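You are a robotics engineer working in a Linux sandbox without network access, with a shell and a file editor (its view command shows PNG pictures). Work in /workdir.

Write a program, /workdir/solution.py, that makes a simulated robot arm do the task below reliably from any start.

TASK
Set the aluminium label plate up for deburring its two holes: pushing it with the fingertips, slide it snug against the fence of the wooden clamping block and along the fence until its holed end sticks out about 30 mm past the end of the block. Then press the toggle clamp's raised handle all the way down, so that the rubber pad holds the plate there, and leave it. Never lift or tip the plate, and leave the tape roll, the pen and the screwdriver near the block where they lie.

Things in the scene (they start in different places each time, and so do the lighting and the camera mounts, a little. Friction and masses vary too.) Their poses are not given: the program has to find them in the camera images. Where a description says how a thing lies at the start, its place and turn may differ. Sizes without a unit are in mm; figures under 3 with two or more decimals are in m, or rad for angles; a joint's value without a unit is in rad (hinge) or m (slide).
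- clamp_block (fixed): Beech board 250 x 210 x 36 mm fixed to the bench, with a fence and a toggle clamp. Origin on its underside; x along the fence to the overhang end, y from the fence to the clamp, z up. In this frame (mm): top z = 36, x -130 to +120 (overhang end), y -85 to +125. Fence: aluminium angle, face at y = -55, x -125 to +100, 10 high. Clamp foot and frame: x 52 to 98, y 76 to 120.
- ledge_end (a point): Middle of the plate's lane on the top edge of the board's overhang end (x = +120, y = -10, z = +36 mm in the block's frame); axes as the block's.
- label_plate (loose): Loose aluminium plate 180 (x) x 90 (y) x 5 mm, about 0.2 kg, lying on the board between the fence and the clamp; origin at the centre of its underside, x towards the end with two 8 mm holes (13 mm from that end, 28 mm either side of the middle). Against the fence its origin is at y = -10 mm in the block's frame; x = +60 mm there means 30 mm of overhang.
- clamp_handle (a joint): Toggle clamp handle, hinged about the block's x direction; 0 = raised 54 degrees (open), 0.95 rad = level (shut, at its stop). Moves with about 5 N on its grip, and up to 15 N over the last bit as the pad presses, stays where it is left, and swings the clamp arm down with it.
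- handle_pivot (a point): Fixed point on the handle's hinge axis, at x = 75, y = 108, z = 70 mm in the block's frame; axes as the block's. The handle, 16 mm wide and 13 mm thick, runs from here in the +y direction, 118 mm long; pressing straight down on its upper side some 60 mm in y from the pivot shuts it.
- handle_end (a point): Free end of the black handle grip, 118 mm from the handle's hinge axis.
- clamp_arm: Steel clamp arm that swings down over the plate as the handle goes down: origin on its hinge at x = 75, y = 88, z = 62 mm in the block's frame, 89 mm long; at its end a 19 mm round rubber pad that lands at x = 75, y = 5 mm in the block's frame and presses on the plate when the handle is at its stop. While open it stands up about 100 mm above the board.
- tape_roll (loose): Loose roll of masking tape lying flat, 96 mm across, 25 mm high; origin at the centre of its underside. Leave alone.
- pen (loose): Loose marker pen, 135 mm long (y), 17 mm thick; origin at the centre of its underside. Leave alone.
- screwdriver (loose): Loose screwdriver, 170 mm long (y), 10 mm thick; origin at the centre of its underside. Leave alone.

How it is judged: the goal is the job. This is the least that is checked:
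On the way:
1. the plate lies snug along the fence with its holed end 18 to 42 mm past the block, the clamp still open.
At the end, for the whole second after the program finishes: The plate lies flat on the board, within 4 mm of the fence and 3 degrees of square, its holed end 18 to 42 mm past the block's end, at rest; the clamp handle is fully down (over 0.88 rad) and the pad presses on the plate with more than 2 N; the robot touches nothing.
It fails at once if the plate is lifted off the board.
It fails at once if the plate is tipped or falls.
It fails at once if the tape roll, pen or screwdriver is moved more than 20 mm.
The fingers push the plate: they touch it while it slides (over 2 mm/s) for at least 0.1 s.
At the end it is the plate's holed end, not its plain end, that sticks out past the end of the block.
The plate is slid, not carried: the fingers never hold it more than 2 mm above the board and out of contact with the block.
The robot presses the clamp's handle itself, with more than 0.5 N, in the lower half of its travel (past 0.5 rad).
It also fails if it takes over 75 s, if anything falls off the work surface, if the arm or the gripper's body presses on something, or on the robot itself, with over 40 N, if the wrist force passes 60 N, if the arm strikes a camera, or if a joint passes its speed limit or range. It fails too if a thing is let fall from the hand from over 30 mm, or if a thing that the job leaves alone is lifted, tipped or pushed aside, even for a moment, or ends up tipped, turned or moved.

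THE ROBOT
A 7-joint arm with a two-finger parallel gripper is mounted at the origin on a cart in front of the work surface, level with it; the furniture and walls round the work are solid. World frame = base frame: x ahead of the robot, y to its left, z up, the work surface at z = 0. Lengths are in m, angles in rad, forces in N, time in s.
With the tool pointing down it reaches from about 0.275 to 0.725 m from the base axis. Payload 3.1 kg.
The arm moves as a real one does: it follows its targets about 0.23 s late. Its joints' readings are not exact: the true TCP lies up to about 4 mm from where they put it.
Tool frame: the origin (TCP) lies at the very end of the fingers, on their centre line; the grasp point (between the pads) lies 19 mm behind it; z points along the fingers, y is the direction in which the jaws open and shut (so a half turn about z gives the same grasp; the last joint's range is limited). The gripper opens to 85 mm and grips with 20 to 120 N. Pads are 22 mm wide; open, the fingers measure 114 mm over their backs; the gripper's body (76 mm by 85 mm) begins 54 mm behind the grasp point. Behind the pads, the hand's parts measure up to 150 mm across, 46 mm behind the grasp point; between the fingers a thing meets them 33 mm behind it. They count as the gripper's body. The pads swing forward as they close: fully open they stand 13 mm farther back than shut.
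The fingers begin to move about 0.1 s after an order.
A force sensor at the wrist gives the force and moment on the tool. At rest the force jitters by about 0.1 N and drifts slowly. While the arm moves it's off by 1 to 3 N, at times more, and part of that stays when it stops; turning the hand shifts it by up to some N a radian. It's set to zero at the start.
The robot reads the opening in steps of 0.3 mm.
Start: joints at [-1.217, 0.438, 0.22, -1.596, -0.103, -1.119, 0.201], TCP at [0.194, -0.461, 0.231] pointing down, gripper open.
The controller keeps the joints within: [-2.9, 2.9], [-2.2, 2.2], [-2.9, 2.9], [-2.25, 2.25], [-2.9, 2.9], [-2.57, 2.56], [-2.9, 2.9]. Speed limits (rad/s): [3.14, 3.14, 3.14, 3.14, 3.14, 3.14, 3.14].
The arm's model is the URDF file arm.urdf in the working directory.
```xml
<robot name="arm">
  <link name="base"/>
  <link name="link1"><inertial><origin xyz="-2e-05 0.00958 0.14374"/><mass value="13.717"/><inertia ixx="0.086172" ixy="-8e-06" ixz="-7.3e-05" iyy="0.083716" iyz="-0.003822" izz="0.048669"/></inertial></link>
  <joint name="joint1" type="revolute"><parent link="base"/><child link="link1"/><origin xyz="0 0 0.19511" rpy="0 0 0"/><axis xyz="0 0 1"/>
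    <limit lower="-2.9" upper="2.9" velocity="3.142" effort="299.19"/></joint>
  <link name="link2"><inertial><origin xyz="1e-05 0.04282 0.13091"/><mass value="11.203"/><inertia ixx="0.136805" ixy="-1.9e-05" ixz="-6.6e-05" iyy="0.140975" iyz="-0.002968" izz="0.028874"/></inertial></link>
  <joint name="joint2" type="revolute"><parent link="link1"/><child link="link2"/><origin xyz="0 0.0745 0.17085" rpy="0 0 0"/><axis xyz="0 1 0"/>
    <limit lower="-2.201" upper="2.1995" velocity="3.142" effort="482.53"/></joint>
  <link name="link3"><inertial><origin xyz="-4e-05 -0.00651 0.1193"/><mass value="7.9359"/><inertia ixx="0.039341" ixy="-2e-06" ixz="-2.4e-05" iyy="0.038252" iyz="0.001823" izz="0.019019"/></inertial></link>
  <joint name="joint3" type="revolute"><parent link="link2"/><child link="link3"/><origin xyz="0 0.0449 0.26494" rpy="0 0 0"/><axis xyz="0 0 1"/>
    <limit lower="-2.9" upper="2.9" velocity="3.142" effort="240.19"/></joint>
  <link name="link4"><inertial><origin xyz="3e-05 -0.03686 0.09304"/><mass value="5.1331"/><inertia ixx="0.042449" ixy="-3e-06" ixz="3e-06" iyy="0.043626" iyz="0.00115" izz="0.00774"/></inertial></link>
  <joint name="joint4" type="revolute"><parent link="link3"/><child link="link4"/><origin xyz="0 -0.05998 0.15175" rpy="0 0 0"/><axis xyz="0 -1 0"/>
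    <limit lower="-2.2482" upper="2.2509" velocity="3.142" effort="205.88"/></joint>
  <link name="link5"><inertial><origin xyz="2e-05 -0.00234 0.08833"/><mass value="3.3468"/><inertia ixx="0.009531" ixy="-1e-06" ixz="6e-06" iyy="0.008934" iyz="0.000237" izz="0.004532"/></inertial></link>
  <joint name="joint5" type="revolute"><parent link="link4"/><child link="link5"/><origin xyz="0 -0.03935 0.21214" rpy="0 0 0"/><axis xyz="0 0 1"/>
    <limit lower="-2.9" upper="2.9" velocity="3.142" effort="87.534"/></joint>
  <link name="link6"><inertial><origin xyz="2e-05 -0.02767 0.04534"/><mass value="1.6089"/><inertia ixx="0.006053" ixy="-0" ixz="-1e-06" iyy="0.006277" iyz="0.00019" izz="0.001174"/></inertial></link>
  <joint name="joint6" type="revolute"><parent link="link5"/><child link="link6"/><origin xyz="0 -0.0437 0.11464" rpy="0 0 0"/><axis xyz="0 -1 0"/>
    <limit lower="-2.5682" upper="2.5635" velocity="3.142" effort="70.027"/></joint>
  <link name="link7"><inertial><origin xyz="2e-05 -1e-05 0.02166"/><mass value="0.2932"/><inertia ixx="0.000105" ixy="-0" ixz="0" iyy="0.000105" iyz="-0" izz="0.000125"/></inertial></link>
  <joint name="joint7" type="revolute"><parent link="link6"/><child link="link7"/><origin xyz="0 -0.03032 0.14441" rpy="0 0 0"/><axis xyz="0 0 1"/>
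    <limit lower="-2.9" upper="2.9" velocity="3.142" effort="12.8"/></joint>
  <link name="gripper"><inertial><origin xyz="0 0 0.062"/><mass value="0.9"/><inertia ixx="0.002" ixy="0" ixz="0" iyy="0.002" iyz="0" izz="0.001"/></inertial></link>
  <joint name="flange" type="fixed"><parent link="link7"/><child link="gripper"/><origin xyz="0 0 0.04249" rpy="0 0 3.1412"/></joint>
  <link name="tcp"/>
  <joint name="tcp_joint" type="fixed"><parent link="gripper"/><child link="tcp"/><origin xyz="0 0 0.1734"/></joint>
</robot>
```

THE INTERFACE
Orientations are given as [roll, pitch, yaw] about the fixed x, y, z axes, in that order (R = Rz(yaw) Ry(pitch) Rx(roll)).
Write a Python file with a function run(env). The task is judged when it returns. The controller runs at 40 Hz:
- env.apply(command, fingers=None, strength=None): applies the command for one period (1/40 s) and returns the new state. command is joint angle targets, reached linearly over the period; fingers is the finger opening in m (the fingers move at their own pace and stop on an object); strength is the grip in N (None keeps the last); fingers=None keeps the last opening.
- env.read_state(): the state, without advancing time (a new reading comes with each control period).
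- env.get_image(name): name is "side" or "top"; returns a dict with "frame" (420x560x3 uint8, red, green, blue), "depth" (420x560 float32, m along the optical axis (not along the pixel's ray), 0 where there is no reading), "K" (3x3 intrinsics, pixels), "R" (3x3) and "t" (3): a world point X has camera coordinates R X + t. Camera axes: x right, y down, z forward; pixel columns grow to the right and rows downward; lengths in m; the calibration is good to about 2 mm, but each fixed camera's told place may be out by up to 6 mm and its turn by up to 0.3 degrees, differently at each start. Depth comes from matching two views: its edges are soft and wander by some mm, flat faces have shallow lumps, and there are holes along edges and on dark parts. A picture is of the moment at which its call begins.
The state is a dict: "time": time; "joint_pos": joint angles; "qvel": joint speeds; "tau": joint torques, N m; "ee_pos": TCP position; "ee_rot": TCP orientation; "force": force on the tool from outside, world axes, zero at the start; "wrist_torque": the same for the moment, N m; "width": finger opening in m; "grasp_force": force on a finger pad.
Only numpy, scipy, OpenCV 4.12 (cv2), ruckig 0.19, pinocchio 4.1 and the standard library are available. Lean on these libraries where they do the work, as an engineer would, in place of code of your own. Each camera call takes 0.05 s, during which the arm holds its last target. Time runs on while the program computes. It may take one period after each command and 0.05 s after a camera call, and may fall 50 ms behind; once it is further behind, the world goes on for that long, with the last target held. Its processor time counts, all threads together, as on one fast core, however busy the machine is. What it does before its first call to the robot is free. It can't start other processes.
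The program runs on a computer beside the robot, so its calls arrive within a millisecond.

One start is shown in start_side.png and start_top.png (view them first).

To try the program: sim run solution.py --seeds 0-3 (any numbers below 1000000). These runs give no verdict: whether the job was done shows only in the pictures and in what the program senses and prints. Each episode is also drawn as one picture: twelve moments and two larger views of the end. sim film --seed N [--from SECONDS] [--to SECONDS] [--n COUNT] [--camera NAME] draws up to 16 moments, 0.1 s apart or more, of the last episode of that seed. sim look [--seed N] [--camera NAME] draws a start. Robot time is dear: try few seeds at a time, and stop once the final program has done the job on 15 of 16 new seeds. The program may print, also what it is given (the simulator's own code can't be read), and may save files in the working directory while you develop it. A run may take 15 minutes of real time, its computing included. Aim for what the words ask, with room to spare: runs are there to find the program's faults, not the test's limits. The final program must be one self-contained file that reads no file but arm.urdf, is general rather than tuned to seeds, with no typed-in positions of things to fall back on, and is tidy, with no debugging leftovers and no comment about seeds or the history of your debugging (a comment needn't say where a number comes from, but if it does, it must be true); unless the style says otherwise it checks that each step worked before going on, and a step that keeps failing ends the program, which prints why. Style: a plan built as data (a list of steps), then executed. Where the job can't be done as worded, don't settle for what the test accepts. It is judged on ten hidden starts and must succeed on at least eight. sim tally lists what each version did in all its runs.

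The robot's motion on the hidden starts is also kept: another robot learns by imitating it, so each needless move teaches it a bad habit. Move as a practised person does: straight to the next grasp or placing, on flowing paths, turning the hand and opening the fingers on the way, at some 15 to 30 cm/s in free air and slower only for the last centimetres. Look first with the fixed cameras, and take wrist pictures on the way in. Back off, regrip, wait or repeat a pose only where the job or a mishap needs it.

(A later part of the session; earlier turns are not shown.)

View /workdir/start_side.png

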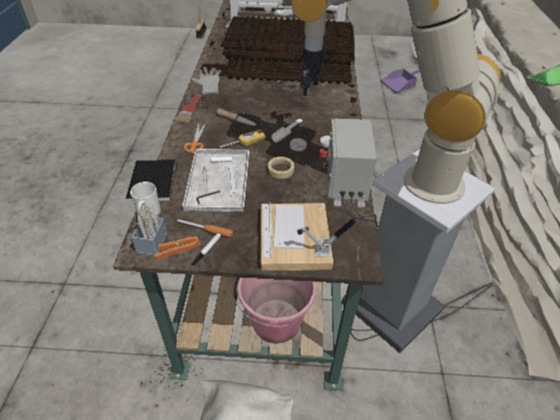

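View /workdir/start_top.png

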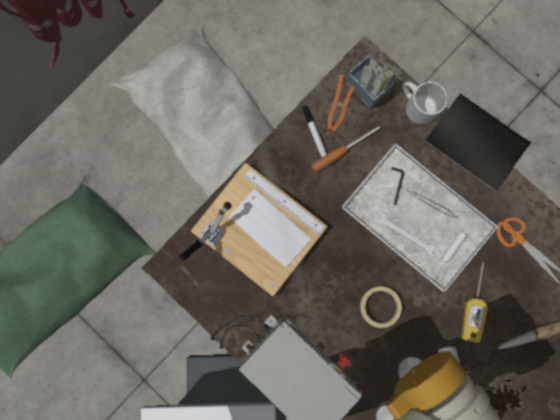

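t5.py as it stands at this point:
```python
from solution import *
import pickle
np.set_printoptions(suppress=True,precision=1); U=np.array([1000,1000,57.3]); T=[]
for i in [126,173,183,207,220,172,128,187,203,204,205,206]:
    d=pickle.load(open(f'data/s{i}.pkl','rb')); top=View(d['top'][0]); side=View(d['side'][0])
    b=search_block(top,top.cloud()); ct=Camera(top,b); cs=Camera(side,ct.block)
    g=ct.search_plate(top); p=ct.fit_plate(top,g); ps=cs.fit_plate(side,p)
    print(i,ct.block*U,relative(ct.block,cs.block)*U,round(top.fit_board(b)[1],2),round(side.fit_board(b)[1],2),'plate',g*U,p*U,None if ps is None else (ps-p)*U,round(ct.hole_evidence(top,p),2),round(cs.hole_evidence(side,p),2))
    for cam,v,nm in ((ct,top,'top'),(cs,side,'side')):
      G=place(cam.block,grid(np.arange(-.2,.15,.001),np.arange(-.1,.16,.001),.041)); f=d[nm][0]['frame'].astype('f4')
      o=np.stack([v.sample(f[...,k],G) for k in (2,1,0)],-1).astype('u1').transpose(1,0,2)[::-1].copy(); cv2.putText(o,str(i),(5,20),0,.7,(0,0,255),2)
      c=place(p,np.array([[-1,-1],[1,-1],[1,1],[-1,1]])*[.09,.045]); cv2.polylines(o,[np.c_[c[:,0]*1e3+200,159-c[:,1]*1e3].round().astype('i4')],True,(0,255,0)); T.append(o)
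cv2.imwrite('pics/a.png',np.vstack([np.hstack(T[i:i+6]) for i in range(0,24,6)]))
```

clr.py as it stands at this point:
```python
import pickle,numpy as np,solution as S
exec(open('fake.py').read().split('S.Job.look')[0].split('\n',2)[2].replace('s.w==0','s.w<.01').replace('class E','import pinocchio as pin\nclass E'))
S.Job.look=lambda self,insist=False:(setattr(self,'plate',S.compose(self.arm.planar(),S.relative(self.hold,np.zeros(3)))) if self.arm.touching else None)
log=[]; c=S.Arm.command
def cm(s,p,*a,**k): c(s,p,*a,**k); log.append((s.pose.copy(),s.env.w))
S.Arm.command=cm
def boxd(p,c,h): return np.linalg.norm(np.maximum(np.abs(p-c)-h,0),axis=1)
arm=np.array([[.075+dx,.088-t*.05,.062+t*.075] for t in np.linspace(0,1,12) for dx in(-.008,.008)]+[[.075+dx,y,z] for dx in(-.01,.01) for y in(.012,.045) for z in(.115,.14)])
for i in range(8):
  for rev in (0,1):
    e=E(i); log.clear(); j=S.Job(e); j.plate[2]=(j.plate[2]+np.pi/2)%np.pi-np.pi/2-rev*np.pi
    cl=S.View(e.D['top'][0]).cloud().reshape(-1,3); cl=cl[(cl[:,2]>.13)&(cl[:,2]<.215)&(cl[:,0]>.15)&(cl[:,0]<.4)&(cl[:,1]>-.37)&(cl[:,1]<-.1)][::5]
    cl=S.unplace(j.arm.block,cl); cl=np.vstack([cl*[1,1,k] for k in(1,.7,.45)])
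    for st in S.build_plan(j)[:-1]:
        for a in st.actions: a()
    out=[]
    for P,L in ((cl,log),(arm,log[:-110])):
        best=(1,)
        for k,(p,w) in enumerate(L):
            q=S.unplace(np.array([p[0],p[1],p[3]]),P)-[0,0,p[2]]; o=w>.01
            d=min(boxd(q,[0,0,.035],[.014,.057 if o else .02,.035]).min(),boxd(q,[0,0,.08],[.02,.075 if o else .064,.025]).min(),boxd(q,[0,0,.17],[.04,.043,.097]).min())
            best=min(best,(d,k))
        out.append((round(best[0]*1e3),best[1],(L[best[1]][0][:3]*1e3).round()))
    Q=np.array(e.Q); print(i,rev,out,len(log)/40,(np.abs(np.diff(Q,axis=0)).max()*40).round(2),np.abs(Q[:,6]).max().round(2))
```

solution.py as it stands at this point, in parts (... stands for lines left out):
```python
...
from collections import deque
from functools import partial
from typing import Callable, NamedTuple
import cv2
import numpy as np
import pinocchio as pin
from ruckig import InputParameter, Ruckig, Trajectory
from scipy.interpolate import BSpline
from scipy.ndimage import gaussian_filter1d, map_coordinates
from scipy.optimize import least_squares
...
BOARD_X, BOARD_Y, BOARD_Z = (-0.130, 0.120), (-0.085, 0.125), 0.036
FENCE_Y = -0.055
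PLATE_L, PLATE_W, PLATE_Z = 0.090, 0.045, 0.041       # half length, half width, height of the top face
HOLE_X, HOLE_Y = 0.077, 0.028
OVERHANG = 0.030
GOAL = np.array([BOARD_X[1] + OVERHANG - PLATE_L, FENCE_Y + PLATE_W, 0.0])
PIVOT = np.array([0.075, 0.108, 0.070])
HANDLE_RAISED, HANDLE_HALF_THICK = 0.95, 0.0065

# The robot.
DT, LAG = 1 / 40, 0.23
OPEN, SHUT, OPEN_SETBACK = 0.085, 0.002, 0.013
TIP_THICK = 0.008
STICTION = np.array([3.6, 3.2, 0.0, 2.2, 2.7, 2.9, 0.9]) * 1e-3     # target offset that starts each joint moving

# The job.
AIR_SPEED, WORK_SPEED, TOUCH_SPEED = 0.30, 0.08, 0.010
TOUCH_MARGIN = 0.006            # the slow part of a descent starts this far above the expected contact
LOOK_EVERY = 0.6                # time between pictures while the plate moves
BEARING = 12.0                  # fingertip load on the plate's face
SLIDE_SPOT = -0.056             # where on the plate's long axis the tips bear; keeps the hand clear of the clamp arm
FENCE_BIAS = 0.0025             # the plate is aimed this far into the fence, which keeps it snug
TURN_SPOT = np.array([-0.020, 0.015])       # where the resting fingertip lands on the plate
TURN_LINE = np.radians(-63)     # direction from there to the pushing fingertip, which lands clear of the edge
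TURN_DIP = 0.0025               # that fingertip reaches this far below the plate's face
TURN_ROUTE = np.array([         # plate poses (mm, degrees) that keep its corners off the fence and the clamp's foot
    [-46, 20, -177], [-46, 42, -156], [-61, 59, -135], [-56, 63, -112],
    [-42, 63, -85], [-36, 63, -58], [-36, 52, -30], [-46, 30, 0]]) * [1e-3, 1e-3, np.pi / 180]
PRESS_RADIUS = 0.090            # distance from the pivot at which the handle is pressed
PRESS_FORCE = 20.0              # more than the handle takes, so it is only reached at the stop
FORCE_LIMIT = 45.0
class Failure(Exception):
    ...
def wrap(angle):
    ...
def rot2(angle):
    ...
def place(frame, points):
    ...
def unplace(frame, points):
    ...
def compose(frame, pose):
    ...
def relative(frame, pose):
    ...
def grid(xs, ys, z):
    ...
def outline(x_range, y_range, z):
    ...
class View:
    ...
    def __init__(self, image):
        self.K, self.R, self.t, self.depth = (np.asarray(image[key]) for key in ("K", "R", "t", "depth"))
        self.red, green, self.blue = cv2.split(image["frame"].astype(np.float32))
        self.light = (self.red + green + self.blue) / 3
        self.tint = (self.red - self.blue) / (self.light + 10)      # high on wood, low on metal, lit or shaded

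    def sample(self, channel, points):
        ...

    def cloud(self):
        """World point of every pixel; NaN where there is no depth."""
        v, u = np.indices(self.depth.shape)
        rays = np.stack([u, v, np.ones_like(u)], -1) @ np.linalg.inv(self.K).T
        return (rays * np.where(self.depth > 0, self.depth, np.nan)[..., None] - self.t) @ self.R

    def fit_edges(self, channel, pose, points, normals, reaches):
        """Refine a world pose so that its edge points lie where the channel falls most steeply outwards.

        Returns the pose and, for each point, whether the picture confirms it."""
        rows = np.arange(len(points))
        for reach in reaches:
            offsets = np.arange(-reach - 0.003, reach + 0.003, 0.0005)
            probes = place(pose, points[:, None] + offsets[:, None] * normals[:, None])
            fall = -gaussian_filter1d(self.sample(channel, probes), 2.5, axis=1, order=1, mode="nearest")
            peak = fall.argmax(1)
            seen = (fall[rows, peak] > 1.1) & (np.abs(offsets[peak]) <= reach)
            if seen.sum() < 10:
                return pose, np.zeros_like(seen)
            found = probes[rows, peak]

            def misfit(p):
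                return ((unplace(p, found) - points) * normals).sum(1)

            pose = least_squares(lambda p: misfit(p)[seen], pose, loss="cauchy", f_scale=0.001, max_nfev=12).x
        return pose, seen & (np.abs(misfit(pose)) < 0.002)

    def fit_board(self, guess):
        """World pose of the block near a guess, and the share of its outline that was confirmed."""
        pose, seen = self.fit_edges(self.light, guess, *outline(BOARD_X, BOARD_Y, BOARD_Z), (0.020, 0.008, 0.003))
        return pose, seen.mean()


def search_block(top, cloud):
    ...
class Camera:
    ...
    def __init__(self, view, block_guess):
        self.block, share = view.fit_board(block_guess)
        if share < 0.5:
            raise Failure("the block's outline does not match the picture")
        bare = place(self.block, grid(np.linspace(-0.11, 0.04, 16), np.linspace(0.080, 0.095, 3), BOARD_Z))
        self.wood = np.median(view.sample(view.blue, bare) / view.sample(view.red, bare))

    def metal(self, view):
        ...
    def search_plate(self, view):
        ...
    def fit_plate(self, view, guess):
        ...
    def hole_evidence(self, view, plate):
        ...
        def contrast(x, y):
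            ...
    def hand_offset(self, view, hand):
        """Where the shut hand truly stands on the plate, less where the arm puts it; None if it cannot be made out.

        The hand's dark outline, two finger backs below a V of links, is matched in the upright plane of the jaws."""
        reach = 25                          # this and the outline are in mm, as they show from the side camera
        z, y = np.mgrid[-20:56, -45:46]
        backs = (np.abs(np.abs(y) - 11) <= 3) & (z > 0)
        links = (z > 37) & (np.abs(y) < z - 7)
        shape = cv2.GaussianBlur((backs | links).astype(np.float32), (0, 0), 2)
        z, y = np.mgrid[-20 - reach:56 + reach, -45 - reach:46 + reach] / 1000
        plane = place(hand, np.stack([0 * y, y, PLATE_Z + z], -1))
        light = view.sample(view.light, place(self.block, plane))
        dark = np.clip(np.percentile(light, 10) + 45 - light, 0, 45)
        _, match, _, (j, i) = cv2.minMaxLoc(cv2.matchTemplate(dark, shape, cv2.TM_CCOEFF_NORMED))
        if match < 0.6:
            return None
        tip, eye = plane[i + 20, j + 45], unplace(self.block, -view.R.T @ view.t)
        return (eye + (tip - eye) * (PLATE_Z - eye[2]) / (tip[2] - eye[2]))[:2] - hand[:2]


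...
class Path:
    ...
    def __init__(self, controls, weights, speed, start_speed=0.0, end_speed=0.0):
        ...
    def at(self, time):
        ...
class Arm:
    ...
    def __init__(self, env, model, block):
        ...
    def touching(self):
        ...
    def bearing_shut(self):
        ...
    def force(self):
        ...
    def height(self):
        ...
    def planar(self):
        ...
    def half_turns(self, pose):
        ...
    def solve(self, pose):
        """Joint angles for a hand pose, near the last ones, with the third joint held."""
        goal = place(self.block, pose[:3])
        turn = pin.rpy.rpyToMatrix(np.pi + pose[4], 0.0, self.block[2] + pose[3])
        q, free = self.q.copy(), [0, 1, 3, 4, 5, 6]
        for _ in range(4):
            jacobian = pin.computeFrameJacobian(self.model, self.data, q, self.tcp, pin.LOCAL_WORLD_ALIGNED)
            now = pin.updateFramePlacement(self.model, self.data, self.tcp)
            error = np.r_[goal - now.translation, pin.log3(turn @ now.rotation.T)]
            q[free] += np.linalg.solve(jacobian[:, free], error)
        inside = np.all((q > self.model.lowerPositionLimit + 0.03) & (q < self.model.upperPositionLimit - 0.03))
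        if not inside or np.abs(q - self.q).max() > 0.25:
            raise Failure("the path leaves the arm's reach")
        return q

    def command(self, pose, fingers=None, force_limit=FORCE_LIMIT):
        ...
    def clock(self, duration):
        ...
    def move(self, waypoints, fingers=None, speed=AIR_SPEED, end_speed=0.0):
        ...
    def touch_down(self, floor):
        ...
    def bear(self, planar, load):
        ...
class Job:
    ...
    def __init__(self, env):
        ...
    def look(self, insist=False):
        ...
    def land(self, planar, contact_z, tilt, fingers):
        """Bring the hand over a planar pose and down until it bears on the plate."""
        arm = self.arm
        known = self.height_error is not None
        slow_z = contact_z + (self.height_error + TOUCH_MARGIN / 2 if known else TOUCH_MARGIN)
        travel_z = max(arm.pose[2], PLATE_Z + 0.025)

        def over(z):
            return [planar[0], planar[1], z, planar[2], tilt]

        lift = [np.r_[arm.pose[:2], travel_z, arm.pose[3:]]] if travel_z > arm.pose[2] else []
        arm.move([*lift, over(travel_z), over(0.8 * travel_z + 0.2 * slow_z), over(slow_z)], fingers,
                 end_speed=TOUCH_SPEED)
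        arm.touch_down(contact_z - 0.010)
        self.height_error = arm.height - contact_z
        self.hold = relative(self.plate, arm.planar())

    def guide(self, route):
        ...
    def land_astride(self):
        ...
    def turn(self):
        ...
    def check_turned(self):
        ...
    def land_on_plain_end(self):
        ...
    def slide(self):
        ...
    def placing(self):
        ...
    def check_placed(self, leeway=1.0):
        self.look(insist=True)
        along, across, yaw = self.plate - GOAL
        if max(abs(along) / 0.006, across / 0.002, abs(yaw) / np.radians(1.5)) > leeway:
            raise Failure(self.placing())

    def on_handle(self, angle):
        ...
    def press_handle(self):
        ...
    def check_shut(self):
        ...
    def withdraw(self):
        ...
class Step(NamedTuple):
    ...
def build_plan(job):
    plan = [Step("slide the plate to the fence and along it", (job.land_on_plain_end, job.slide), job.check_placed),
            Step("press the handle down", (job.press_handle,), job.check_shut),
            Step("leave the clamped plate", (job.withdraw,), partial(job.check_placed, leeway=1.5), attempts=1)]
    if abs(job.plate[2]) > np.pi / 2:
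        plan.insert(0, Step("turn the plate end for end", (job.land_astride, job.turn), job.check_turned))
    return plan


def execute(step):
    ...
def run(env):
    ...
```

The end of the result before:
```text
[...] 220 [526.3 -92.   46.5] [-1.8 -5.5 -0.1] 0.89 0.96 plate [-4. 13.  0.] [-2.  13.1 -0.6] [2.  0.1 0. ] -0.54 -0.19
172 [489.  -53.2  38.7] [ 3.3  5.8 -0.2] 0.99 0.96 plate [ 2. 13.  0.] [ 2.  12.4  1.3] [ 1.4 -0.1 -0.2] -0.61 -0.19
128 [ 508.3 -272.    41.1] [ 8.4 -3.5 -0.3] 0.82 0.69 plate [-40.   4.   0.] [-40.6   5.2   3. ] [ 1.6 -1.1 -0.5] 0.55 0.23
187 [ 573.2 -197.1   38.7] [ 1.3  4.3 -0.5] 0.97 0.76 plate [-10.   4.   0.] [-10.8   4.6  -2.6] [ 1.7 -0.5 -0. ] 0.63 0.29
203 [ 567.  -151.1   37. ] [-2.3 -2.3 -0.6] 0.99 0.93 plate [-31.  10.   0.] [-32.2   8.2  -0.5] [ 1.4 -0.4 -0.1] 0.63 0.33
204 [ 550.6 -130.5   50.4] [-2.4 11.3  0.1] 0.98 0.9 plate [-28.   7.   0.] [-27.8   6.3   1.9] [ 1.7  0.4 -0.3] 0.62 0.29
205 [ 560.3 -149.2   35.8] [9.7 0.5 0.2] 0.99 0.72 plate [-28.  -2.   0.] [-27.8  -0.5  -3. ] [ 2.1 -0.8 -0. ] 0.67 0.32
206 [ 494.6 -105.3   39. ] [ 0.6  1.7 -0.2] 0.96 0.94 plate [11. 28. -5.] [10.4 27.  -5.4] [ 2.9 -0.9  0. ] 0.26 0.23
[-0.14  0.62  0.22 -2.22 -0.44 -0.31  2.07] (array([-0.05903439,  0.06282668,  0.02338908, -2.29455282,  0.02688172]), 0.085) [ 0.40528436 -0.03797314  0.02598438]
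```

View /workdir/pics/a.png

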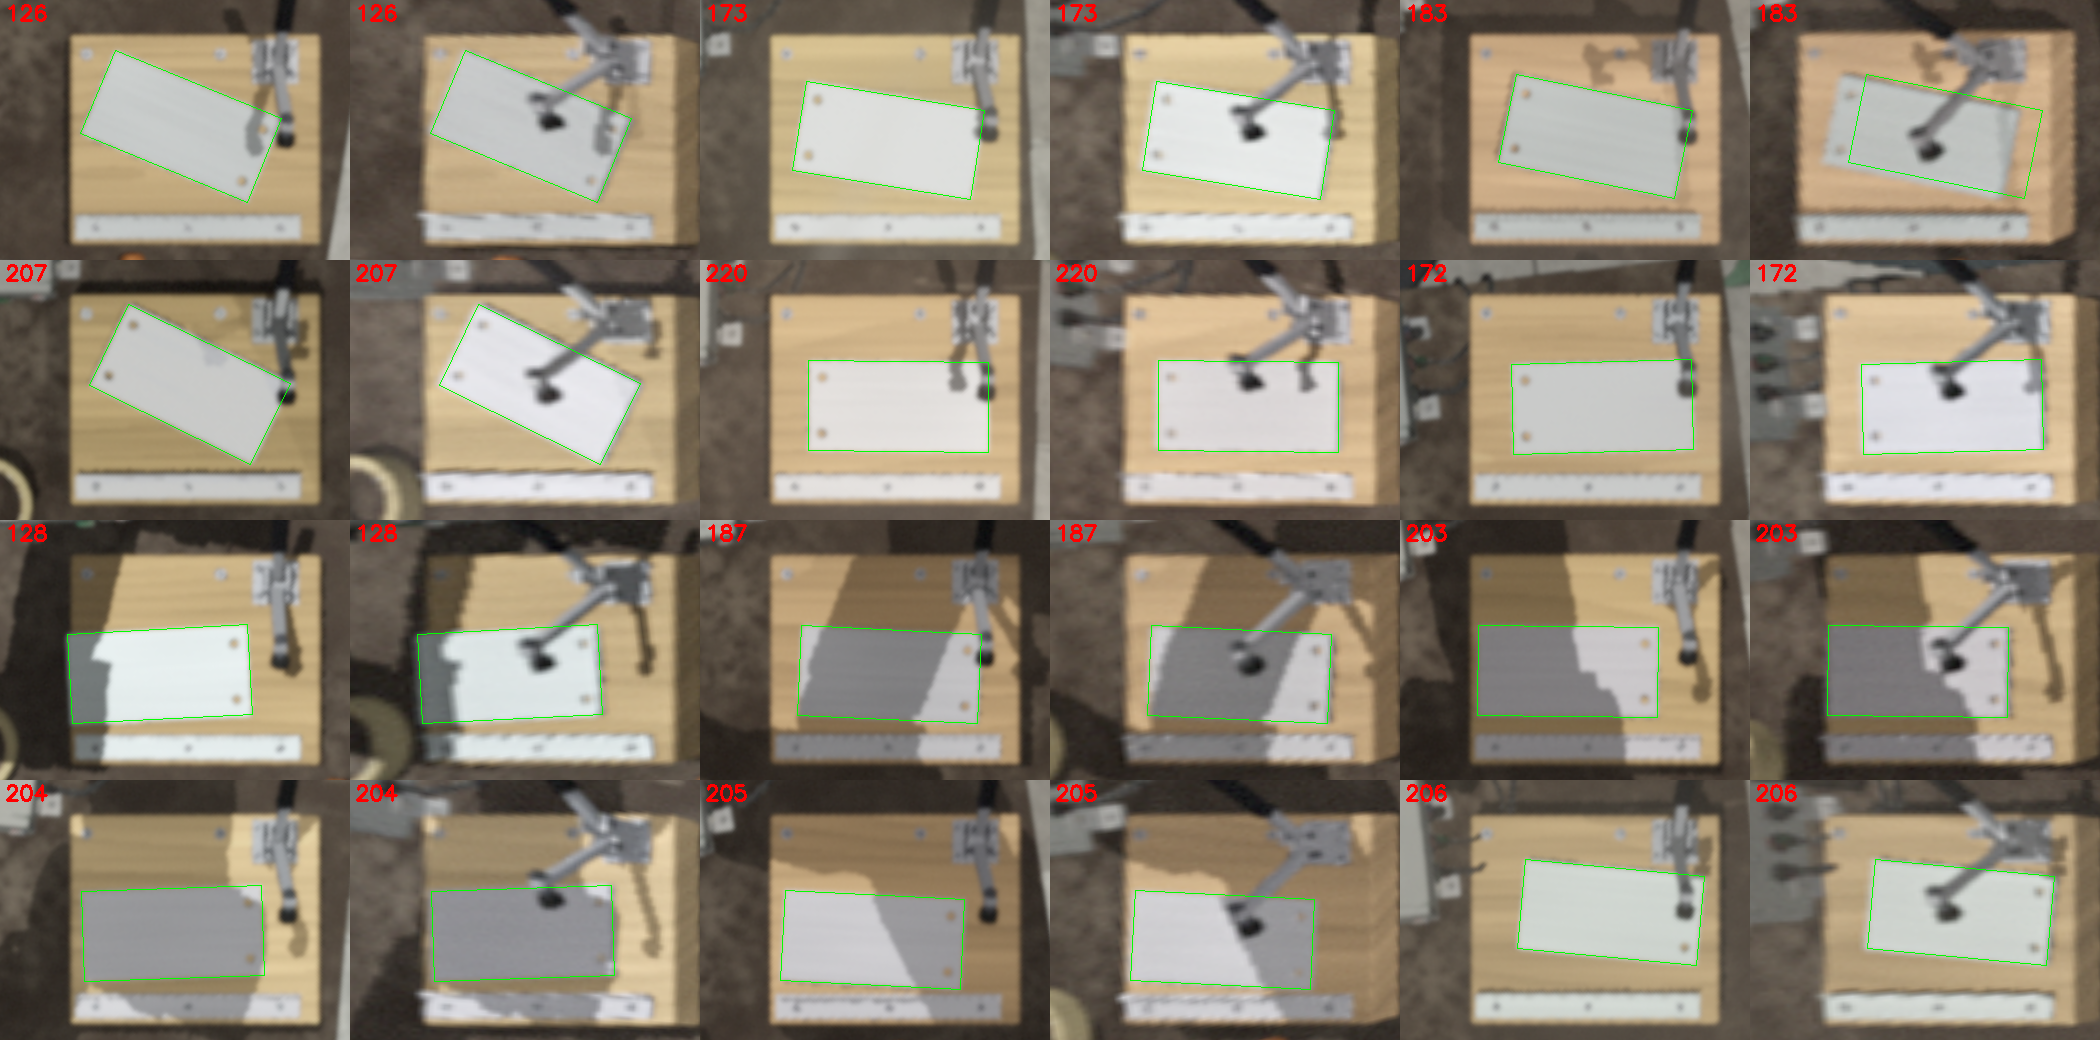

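```bash
cd /workdir; cat > reach.py <<'E'
import numpy as np,pinocchio as pin
m=pin.buildModelFromUrdf('arm.urdf'); d=m.createData(); f=m.getFrameId('tcp')
def ik(p,q3):
    q=np.array([0,.7,q3,-1.8,0,-.7,0]); R=pin.rpy.rpyToMatrix(np.pi,0,0); k=[0,1,3,4,5,6]
    for _ in range(100):
        J=pin.computeFrameJacobian(m,d,q,f,pin.LOCAL_WORLD_ALIGNED); T=pin.updateFramePlacement(m,d,f)
        q[k]+=.3*np.linalg.solve(J[:,k],np.r_[p-T.translation,pin.log3(R@T.rotation.T)])
    return q.round(2)
for r in (.35,.38,.41,.5,.65):
    for q3 in (.22,0,-.2,-.4,-.6): print(r,q3,ik(np.array([r,0,.025]),q3))
E
python reach.py
```

```text
0.35 0.22 [-0.05  0.58  0.22 -2.38 -0.55 -0.23  0.68]
0.35 0 [ 0.15  0.65  0.   -2.2  -0.   -0.29  0.16]
0.35 -0.2 [ 0.29  0.73 -0.2  -2.06  0.37 -0.38 -0.2 ]
0.35 -0.4 [ 0.4   0.83 -0.4  -1.96  0.67 -0.49 -0.48]
0.35 -0.6 [ 0.49  0.96 -0.6  -1.87  0.92 -0.62 -0.7 ]
0.38 0.22 [-0.04  0.61  0.22 -2.26 -0.42 -0.31  0.54]
0.38 0 [ 0.14  0.68  0.   -2.1  -0.   -0.36  0.14]
0.38 -0.2 [ 0.28  0.76 -0.2  -1.98  0.33 -0.44 -0.17]
0.38 -0.4 [ 0.39  0.86 -0.4  -1.87  0.62 -0.54 -0.43]
0.38 -0.6 [ 0.48  0.98 -0.6  -1.79  0.87 -0.66 -0.64]
0.41 0.22 [-0.04  0.64  0.22 -2.15 -0.35 -0.39  0.46]
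0.41 0 [ 0.13  0.71  0.   -2.01 -0.   -0.43  0.13]
0.41 -0.2 [ 0.27  0.79 -0.2  -1.88  0.3  -0.5  -0.14]
0.41 -0.4 [ 0.38  0.89 -0.4  -1.78  0.58 -0.59 -0.38]
0.41 -0.6 [ 0.46  1.01 -0.6  -1.7   0.83 -0.71 -0.58]
0.5 0.22 [-0.05  0.75  0.22 -1.82 -0.27 -0.6   0.34]
0.5 0 [ 0.11  0.82  0.   -1.69 -0.   -0.63  0.11]
0.5 -0.2 [ 0.23  0.9  -0.2  -1.58  0.25 -0.68 -0.09]
0.5 -0.4 [ 0.33  1.   -0.4  -1.48  0.5  -0.76 -0.27]
0.5 -0.6 [ 0.4   1.11 -0.6  -1.4   0.74 -0.85 -0.43]
0.65 0.22 [-0.02  1.02  0.22 -1.15 -0.22 -0.99  0.22]
0.65 0 [ 0.08  1.09  0.   -1.03 -0.   -1.02  0.08]
0.65 -0.2 [ 0.16  1.17 -0.2  -0.93  0.21 -1.05 -0.03]
0.65 -0.4 [ 0.21  1.25 -0.4  -0.85  0.43 -1.1  -0.12]
0.65 -0.6 [ 0.25  1.34 -0.6  -0.78  0.64 -1.16 -0.2 ]
```

```bash
cd /workdir; python - <<'E'
s=open('solution.py').read()
def rep(a,b):
    global s
    assert s.count(a)==1,a
    s=s.replace(a,b)
rep('''        self.red, green''','''        self.eye = -self.R.T @ self.t
        self.red, green''')
rep("unplace(self.block, -view.R.T @ view.t)","unplace(self.block, view.eye)")
rep('''    def fit_edges(self''','''    def falls(self, channel, pose, points, normals, reach):
        """Probe outwards across each edge point: the offsets, the world points, and how steeply the channel falls."""
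        steps = round(reach / 0.0005)
        offsets = 0.0005 * np.arange(-steps, steps + 1)
        probes = place(pose, points[:, None] + offsets[:, None] * normals[:, None])
        return offsets, probes, -gaussian_filter1d(self.sample(channel, probes), 2.5, axis=1, order=1, mode="nearest")

    def fit_edges(self''')
rep('''            offsets = np.arange(-reach - 0.003, reach + 0.003, 0.0005)
            probes = place(pose, points[:, None] + offsets[:, None] * normals[:, None])
            fall = -gaussian_filter1d(self.sample(channel, probes), 2.5, axis=1, order=1, mode="nearest")
''','''            offsets, probes, fall = self.falls(channel, pose, points, normals, reach + 0.003)
''')
rep('''        """World pose of the block near a guess, and the share of its outline that was confirmed."""
        pose, seen = self.fit_edges(self.light, guess, *outline(BOARD_X, BOARD_Y, BOARD_Z), (0.020, 0.008, 0.003))
''','''        """World pose of the block near a guess, and the share of its edges that was confirmed.

        A side that faces the camera shows its bottom edge too. All edges vote on a shift before the fine fit."""
        points, normals = outline(BOARD_X, BOARD_Y, BOARD_Z)
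        eye = unplace(guess, self.eye)
        facing = normals @ eye > 0.3 * np.linalg.norm(eye)
        points, normals = np.vstack([points, points[facing] * [1, 1, 0]]), np.vstack([normals, normals[facing]])
        offsets, _, fall = self.falls(self.light, guess, points, normals, 0.025)
        votes = np.sqrt(np.maximum(fall, 0))
        shift = [offsets[(votes[n > 0].sum(0) + votes[n < 0].sum(0)[::-1]).argmax()] for n in normals.T[:2]]
        pose, seen = self.fit_edges(self.light, compose(guess, [*shift, 0]), points, normals, (0.008, 0.005, 0.003))
''')
rep('''"""Joint angles for a hand pose, near the last ones, with the third joint held."""''','''"""Joint angles for a hand pose, near the last ones. The third joint eases to its working angle on the way."""''')
rep('''        for _ in range(4):
            jac''','''        q[2] += (ELBOW_SWING - q[2]) * min(1.0, np.linalg.norm(pose[:3] - self.pose[:3]) / 0.12)
        for _ in range(4):
            jac''')
rep("TIP_THICK = 0.008\n","TIP_THICK = 0.008\nELBOW_SWING = -0.1              # third joint's angle that keeps the elbow off its limit close to the base\n")
open('solution.py','w').write(s)
E
awk 'length>120' solution.py
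sed -i 's/for i in \[126,173,183,207,220,172,128,187,203,204,205,206\]/for i in [0,1,2,3,4,5,6,7,126,173,183,207,220,172,128,187,203,204,205,206]/' t5.py; python t5.py
sed -i 's/\[172\]/[126,173,183,207,220,172,206,128,2,4]/; s/np.abs(Q\[:,6\]).max().round(2)/Q.min(0).round(2),Q.max(0).round(2)/' clr2.py; python clr2.py
cat > r2.py <<'E'
exec(open('clr.py').read().split('def boxd')[0])
import itertools
for bx,by,ya,rev in itertools.product((.47,.62),(-.29,-.03),(28,57),(0,1)):
    e=E(0); j=S.Job(e); j.arm=S.Arm(e,j.arm.model,np.array([bx,by,np.radians(ya)])); j.plate=np.array([-.02,.03,-.45-rev*np.pi])
    try:
        for st in S.build_plan(j):
            for a in st.actions: a()
        Q=np.array(e.Q); print(bx,by,ya,rev,'q4',Q[:,3].min().round(2),Q[:,3].max().round(2),'q6',Q[:,5].max().round(2),'q7',Q[:,6].min().round(2),Q[:,6].max().round(2),(np.abs(np.diff(Q,axis=0)).max()*40).round(2))
    except S.Failure as w: print(bx,by,ya,rev,w,e.Q[-1].round(2))
E
python r2.py
```

```text
0 [ 561.6 -198.3   31.7] [-0.2  7.4  0.2] 0.97 0.78 plate [-13.   7.   0.] [-13.2   8.5   1.8] [-0.5 -0.5 -0.1] 0.56 0.29
1 [ 568.8 -183.6   53.2] [-5.6 -8.4 -0.1] 0.99 0.78 plate [-31.   4.   0.] [-32.6   3.1  -0.6] [-3.   0.7  0.1] 0.66 0.38
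2 [ 533.8 -130.8   33.5] [11.7  2.3  0.3] 1.0 0.69 plate [-31.  13.   0.] [-29.3  14.4  -0.9] [ 1.7 -0.4 -0.5] -0.65 -0.24
3 [ 525.  -188.8   44.8] [ 0.6  3.8 -0.3] 0.91 0.58 plate [-43.   4.   0.] [-42.3   3.2  -2.5] [-1.3  0.1  0.2] 0.57 0.42
4 [ 553.8 -162.6   33. ] [ 6.3 -6.4  0.5] 0.99 0.79 plate [-4. 22.  0.] [-3.7 23.  -4.4] [ 1.  -0.6 -0.2] -0.49 -0.17
5 [ 568.6 -142.4   37.9] [ 2.7 -1.1  0.2] 0.92 0.68 plate [-43.   4.   0.] [-42.8   2.7  -3.5] [ 1.1 -0.5 -0.1] 0.5 0.26
6 [ 574.  -221.6   40.2] [ 8.6  6.8 -0.4] 0.99 0.8 plate [-7.  4.  0.] [-5.7  5.4 -1.3] [ 0.8 -0.1 -0. ] 0.45 0.3
7 [ 563.  -137.6   36.8] [0.1 1.5 0. ] 0.99 0.74 plate [-34.  10.   0.] [-33.    8.4   2.6] [ 1.3 -0.  -0.1] 0.58 0.34
126 [ 592.2 -168.3   53.9] [ 0.7 -2.7  0.1] 0.98 0.78 plate [-19.  34. -20.] [-19.2  33.2 -22.3] [-1.5  0.9 -0.1] 0.67 0.35
173 [ 554.5 -119.    42.9] [ 1.   7.1 -0.1] 0.99 0.79 plate [-13.  19. -10.] [-12.   19.3  -9.3] [-2.4 -0.  -0.4] -0.54 -0.2
183 [ 599.7 -189.5   33.4] [-13.7  -1.3  -0.3] 0.99 0.82 plate [ -4.  22. -10.] [ -5.2  23.  -11.7] [-0.3 -0.3 -0.1] -0.61 -0.22
207 [ 540.9 -176.    44.8] [ 8.3 -3.7  0.2] 0.97 0.77 plate [-10.  37. -25.] [-10.8  35.3 -26.1] [-2.1 -0.  -0.4] -0.58 -0.18
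220 [526.3 -91.9  46.5] [-2.  -5.5 -0.1] 0.89 0.8 plate [-4. 13.  0.] [-2.  13.1 -0.6] [-2.2  0.1 -0.2] -0.54 -0.19
172 [489.  -53.2  38.7] [ 3.1  5.8 -0.2] 0.99 0.79 plate [ 2. 13.  0.] [ 2.  12.4  1.3] [ 1.6 -0.1 -0.2] -0.61 -0.19
128 [ 508.3 -272.1   41.1] [ 8.1 -3.4 -0.3] 0.82 0.55 plate [-40.   4.   0.] [-40.6   3.7   2.5] [1.8 0.3 0.1] 0.56 0.21
187 [ 573.2 -197.    38.7] [-0.2  4.1 -0.2] 0.97 0.67 plate [-10.   4.   0.] [-10.8   4.6  -2.6] [ 3.1 -0.2 -0.4] 0.63 0.31
203 [ 567.  -151.1   37. ] [-2.7 -2.4 -0.5] 0.99 0.82 plate [-31.  10.   0.] [-32.2   8.2  -0.5] [ 1.6 -0.3 -0.1] 0.64 0.33
204 [ 550.6 -130.5   50.4] [-3.3 11.2  0. ] 0.98 0.89 plate [-28.   7.   0.] [-27.8   6.3   1.9] [-1.8  0.3  0. ] 0.62 0.3
205 [ 560.3 -149.2   35.8] [7.  0.4 0.2] 0.99 0.68 plate [-28.  -2.   0.] [-27.8  -0.5  -3. ] [ 0.3 -0.7  0. ] 0.67 0.3
206 [ 494.6 -105.3   39. ] [-0.1  1.8 -0.2] 0.96 0.89 plate [11. 28. -5.] [10.4 27.  -5.4] [-2.2 -0.4 -0. ] 0.26 0.23
126 0 [(81, 32, array([-351.,  123.,  226.])), (21, 247, array([  4., -12.,  65.]))] 10.825 0.79 [-1.22  0.44 -0.1  -1.69 -0.1  -1.18 -1.29] [ 0.18  1.07  0.22 -1.07  0.11 -0.71  0.2 ]
173 0 [(30, 57, array([-179.,   27.,  215.])), (21, 521, array([  4., -12.,  65.]))] 17.7 1.67 [-1.22  0.41 -0.1  -1.8  -0.1  -1.11 -1.48] [ 0.33  0.96  0.22 -1.32  0.18 -0.53  1.96]
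183 0 [(54, 213, array([-80.,  75.,  22.])), (17, 111, array([-1., 49., 33.]))] 17.875 1.78 [-1.22  0.44 -0.1  -1.61 -0.1  -1.22 -1.41] [ 0.17  1.08  0.22 -1.03  0.16 -0.65  2.07]
207 0 [(14, 209, array([-78.,  75.,  23.])), (21, 515, array([  4., -12.,  65.]))] 17.55 1.3 [-1.22  0.42 -0.1  -1.75 -0.1  -1.11 -1.62] [ 0.21  0.98  0.22 -1.28  0.18 -0.56  2.13]
220 0 [(28, 208, array([-79.,  75.,  23.])), (15, 110, array([-3., 40., 33.]))] 17.8 1.71 [-1.22  0.39 -0.1  -1.89 -0.1  -1.11 -1.52] [ 0.39  0.91  0.22 -1.43  0.2  -0.47  1.77]
172 0 [(11, 61, array([-155.,  -17.,  213.])), (12, 113, array([ 0., 39., 33.]))] 17.925 1.87 [-1.22  0.33 -0.1  -2.05 -0.1  -1.11 -1.32] [ 0.51  0.84  0.22 -1.6   0.23 -0.36  1.99]
206 0 [(33, 57, array([-182.,   -8.,  215.])), (21, 229, array([  4., -12.,  65.]))] 10.375 0.79 [-1.22  0.37 -0.1  -1.83 -0.1  -1.11 -0.95] [ 0.4   0.86  0.22 -1.55  0.12 -0.58  0.2 ]
128 0 [(96, 74, array([-97.,   1.,  96.])), (21, 229, array([  4., -12.,  65.]))] 10.375 1.21 [-1.22  0.44 -0.1  -1.8  -0.1  -1.12 -1.38] [ 0.01  0.99  0.22 -1.25  0.11 -0.64  0.2 ]
2 0 [(24, 58, array([-159.,    4.,  211.])), (21, 500, array([  4., -12.,  65.]))] 17.175 1.46 [-1.22  0.4  -0.1  -1.85 -0.1  -1.11 -1.35] [ 0.32  0.94  0.22 -1.36  0.18 -0.49  1.92]
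4 0 [(40, 217, array([-80.,  72.,  23.])), (19, 109, array([-3., 49., 33.]))] 17.75 1.74 [-1.22  0.43 -0.1  -1.75 -0.1  -1.12 -1.39] [ 0.24  0.99  0.22 -1.24  0.17 -0.56  1.98]
0.47 -0.29 28 0 q4 -1.79 -1.37 q6 -0.62 q7 -1.13 0.2 0.78
0.47 -0.29 28 1 q4 -1.83 -1.37 q6 -0.51 q7 -1.57 2.18 1.63
0.47 -0.29 57 0 q4 -2.06 -1.37 q6 -0.49 q7 -1.63 0.2 1.22
0.47 -0.29 57 1 q4 -2.06 -1.36 q6 -0.49 q7 -2.06 1.89 2.09
0.47 -0.03 28 0 q4 -2.03 -1.59 q6 -0.44 q7 -0.64 0.2 0.85
0.47 -0.03 28 1 q4 -2.11 -1.59 q6 -0.32 q7 -1.11 2.75 1.52
0.47 -0.03 57 0 q4 -2.04 -1.61 q6 -0.45 q7 -1.18 0.2 0.8
0.47 -0.03 57 1 q4 -2.08 -1.61 q6 -0.35 q7 -1.61 2.18 1.32
0.62 -0.29 28 0 q4 -1.61 -0.66 q6 -0.91 q7 -0.98 0.2 0.8
0.62 -0.29 28 1 q4 -1.61 -0.66 q6 -0.79 q7 -1.42 2.28 1.32
0.62 -0.29 57 0 q4 -1.61 -0.66 q6 -0.78 q7 -1.48 0.2 1.3
0.62 -0.29 57 1 q4 -1.61 -0.66 q6 -0.78 q7 -1.92 1.72 1.3
0.62 -0.03 28 0 q4 -1.73 -0.95 q6 -0.75 q7 -0.59 0.2 0.87
0.62 -0.03 28 1 q4 -1.7 -0.95 q6 -0.63 q7 -1.04 2.71 1.29
0.62 -0.03 57 0 q4 -1.69 -1.05 q6 -0.77 q7 -1.12 0.2 0.83
0.62 -0.03 57 1 q4 -1.7 -1.05 q6 -0.66 q7 -1.56 2.16 1.09
```

```bash
cd /workdir; python - <<'E'
s=open('solution.py').read()
def rep(a,b):
    global s
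    assert s.count(a)==1,a
    s=s.replace(a,b)
a=s.index("        def over(z):"); b=s.index("        arm.touch_down(contact_z")
s=s[:a]+'''        above, lower, slow = (np.array([planar[0], planar[1], z, planar[2], tilt])
                              for z in (travel_z, 0.7 * travel_z + 0.3 * slow_z, slow_z))
        if travel_z > arm.pose[2]:
            first = np.r_[arm.pose[:2], travel_z, arm.pose[3:]]
        else:
            first = 0.4 * arm.pose + 0.6 * above
        arm.move([first, above, lower, slow], fingers, end_speed=TOUCH_SPEED)
'''+s[b:]
rep("PLATE_Z + 0.025)\n\n","PLATE_Z + 0.025)\n")
rep('''"""Bring the hand over a planar pose and down until it bears on the plate."""''','''"""Bring the hand over a planar pose and down until it bears on the plate.

        From low down it lifts first; from high up it stays level until it is past whatever stands round the block."""''')
rep("share < 0.5","share < 0.35")
rep("across / 0.002","across / 0.003")
rep("leeway=1.5","leeway=1.25")
open('solution.py','w').write(s)
E
awk 'length>120' solution.py; python clr2.py | cut -c1-110
sed -i 's/j=S.Job(e)/j=S.Job(e); j.plate=np.array([-.046,.003,0.])/' clr2.py; echo rear; python clr2.py | cut -c1-60
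for s in 126 207 172 183; do sim run solution.py --seeds $s --film; done
```

```text
126 0 [(82, 32, array([-351.,  123.,  227.])), (21, 251, array([  4., -12.,  65.]))] 10.925 0.79 [-1.22  0.44 
173 0 [(39, 57, array([-179.,   27.,  225.])), (21, 526, array([  4., -12.,  65.]))] 17.825 1.66 [-1.22  0.41 
183 0 [(54, 217, array([-80.,  75.,  22.])), (17, 115, array([-1., 49., 33.]))] 17.975 1.77 [-1.22  0.44 -0.1 
207 0 [(14, 213, array([-78.,  75.,  23.])), (21, 519, array([  4., -12.,  65.]))] 17.65 1.31 [-1.22  0.42 -0.
220 0 [(28, 212, array([-79.,  75.,  23.])), (15, 114, array([-3., 40., 33.]))] 17.9 1.7 [-1.22  0.38 -0.1  -1
172 0 [(20, 52, array([-217.,  -39.,  226.])), (12, 117, array([ 0., 39., 33.]))] 18.025 1.86 [-1.22  0.32 -0.
206 0 [(41, 56, array([-188.,   -9.,  226.])), (21, 233, array([  4., -12.,  65.]))] 10.475 0.79 [-1.22  0.36 
128 0 [(97, 78, array([-97.,   1.,  94.])), (21, 232, array([  4., -12.,  65.]))] 10.45 1.21 [-1.22  0.44 -0.1
2 0 [(31, 200, array([-80.,  75.,  23.])), (21, 504, array([  4., -12.,  65.]))] 17.275 1.45 [-1.22  0.4  -0.1
4 0 [(40, 221, array([-80.,  72.,  23.])), (19, 113, array([-3., 49., 33.]))] 17.825 1.73 [-1.22  0.43 -0.1  -
rear
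126 0 [(93, 24, array([-408.,  127.,  227.])), (21, 249, arr
173 0 [(67, 98, array([-102.,    3.,   58.])), (21, 246, arr
183 0 [(95, 25, array([-405.,   -1.,  227.])), (21, 243, arr
207 0 [(66, 89, array([-102.,    3.,   76.])), (21, 242, arr
220 0 [(49, 99, array([-102.,    3.,   57.])), (21, 247, arr
172 0 [(24, 61, array([-200.,  -33.,  224.])), (21, 247, arr
206 0 [(21, 94, array([-102.,    3.,   59.])), (21, 242, arr
128 0 [(94, 77, array([-102.,    3.,   94.])), (21, 233, arr
2 0 [(47, 92, array([-102.,    3.,   67.])), (21, 243, array
4 0 [(71, 92, array([-102.,    3.,   63.])), (21, 242, array
seed 126: ran (13.08 s, 0.08 s of it while the program computed)
  peaks (forces smoothed over 0.04 s; joint_speed as a share of its limit): {'wrist_N': 27.94, 'joint_speed': 0.24}
  printed:
    Done: the clamp is shut and the plate overhangs by 23 mm, 1.0 mm off the fence and 0.0 degrees off square.
seed 126 drawn, picture: /workdir/pics/film_35_126.png
1 run
seed 207: ran (20.04 s, 0.07 s of it while the program computed)
  peaks (forces smoothed over 0.04 s; joint_speed as a share of its limit): {'wrist_N': 28.28, 'joint_speed': 0.42}
  printed:
    Done: the clamp is shut and the plate overhangs by 28 mm, 1.8 mm off the fence and -0.2 degrees off square.
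seed 207 drawn, picture: /workdir/pics/film_36_207.png
1 run
seed 172: ran (23.09 s, 0.07 s of it while the program computed)
  peaks (forces smoothed over 0.04 s; joint_speed as a share of its limit): {'wrist_N': 28.74, 'joint_speed': 0.44}
  printed:
    slide the plate to the fence and along it, attempt 1: the plate overhangs by -25 mm, 32.2 mm off the fence and 5.7 degrees off square
    slide the plate to the fence and along it, attempt 2: the plate overhangs by 20 mm, 0.7 mm off the fence and 0.0 degrees off square
    Done: the clamp is shut and the plate overhangs by 31 mm, 0.7 mm off the fence and 0.2 degrees off square.
seed 172 drawn, picture: /workdir/pics/film_37_172.png
1 run
seed 183: ran (20.14 s, 0.07 s of it while the program computed)
  peaks (forces smoothed over 0.04 s; joint_speed as a share of its limit): {'wrist_N': 27.03, 'joint_speed': 0.37}
  printed:
    Done: the clamp is shut and the plate overhangs by 27 mm, 1.2 mm off the fence and 0.1 degrees off square.
seed 183 drawn, picture: /workdir/pics/film_38_183.png
1 run
```

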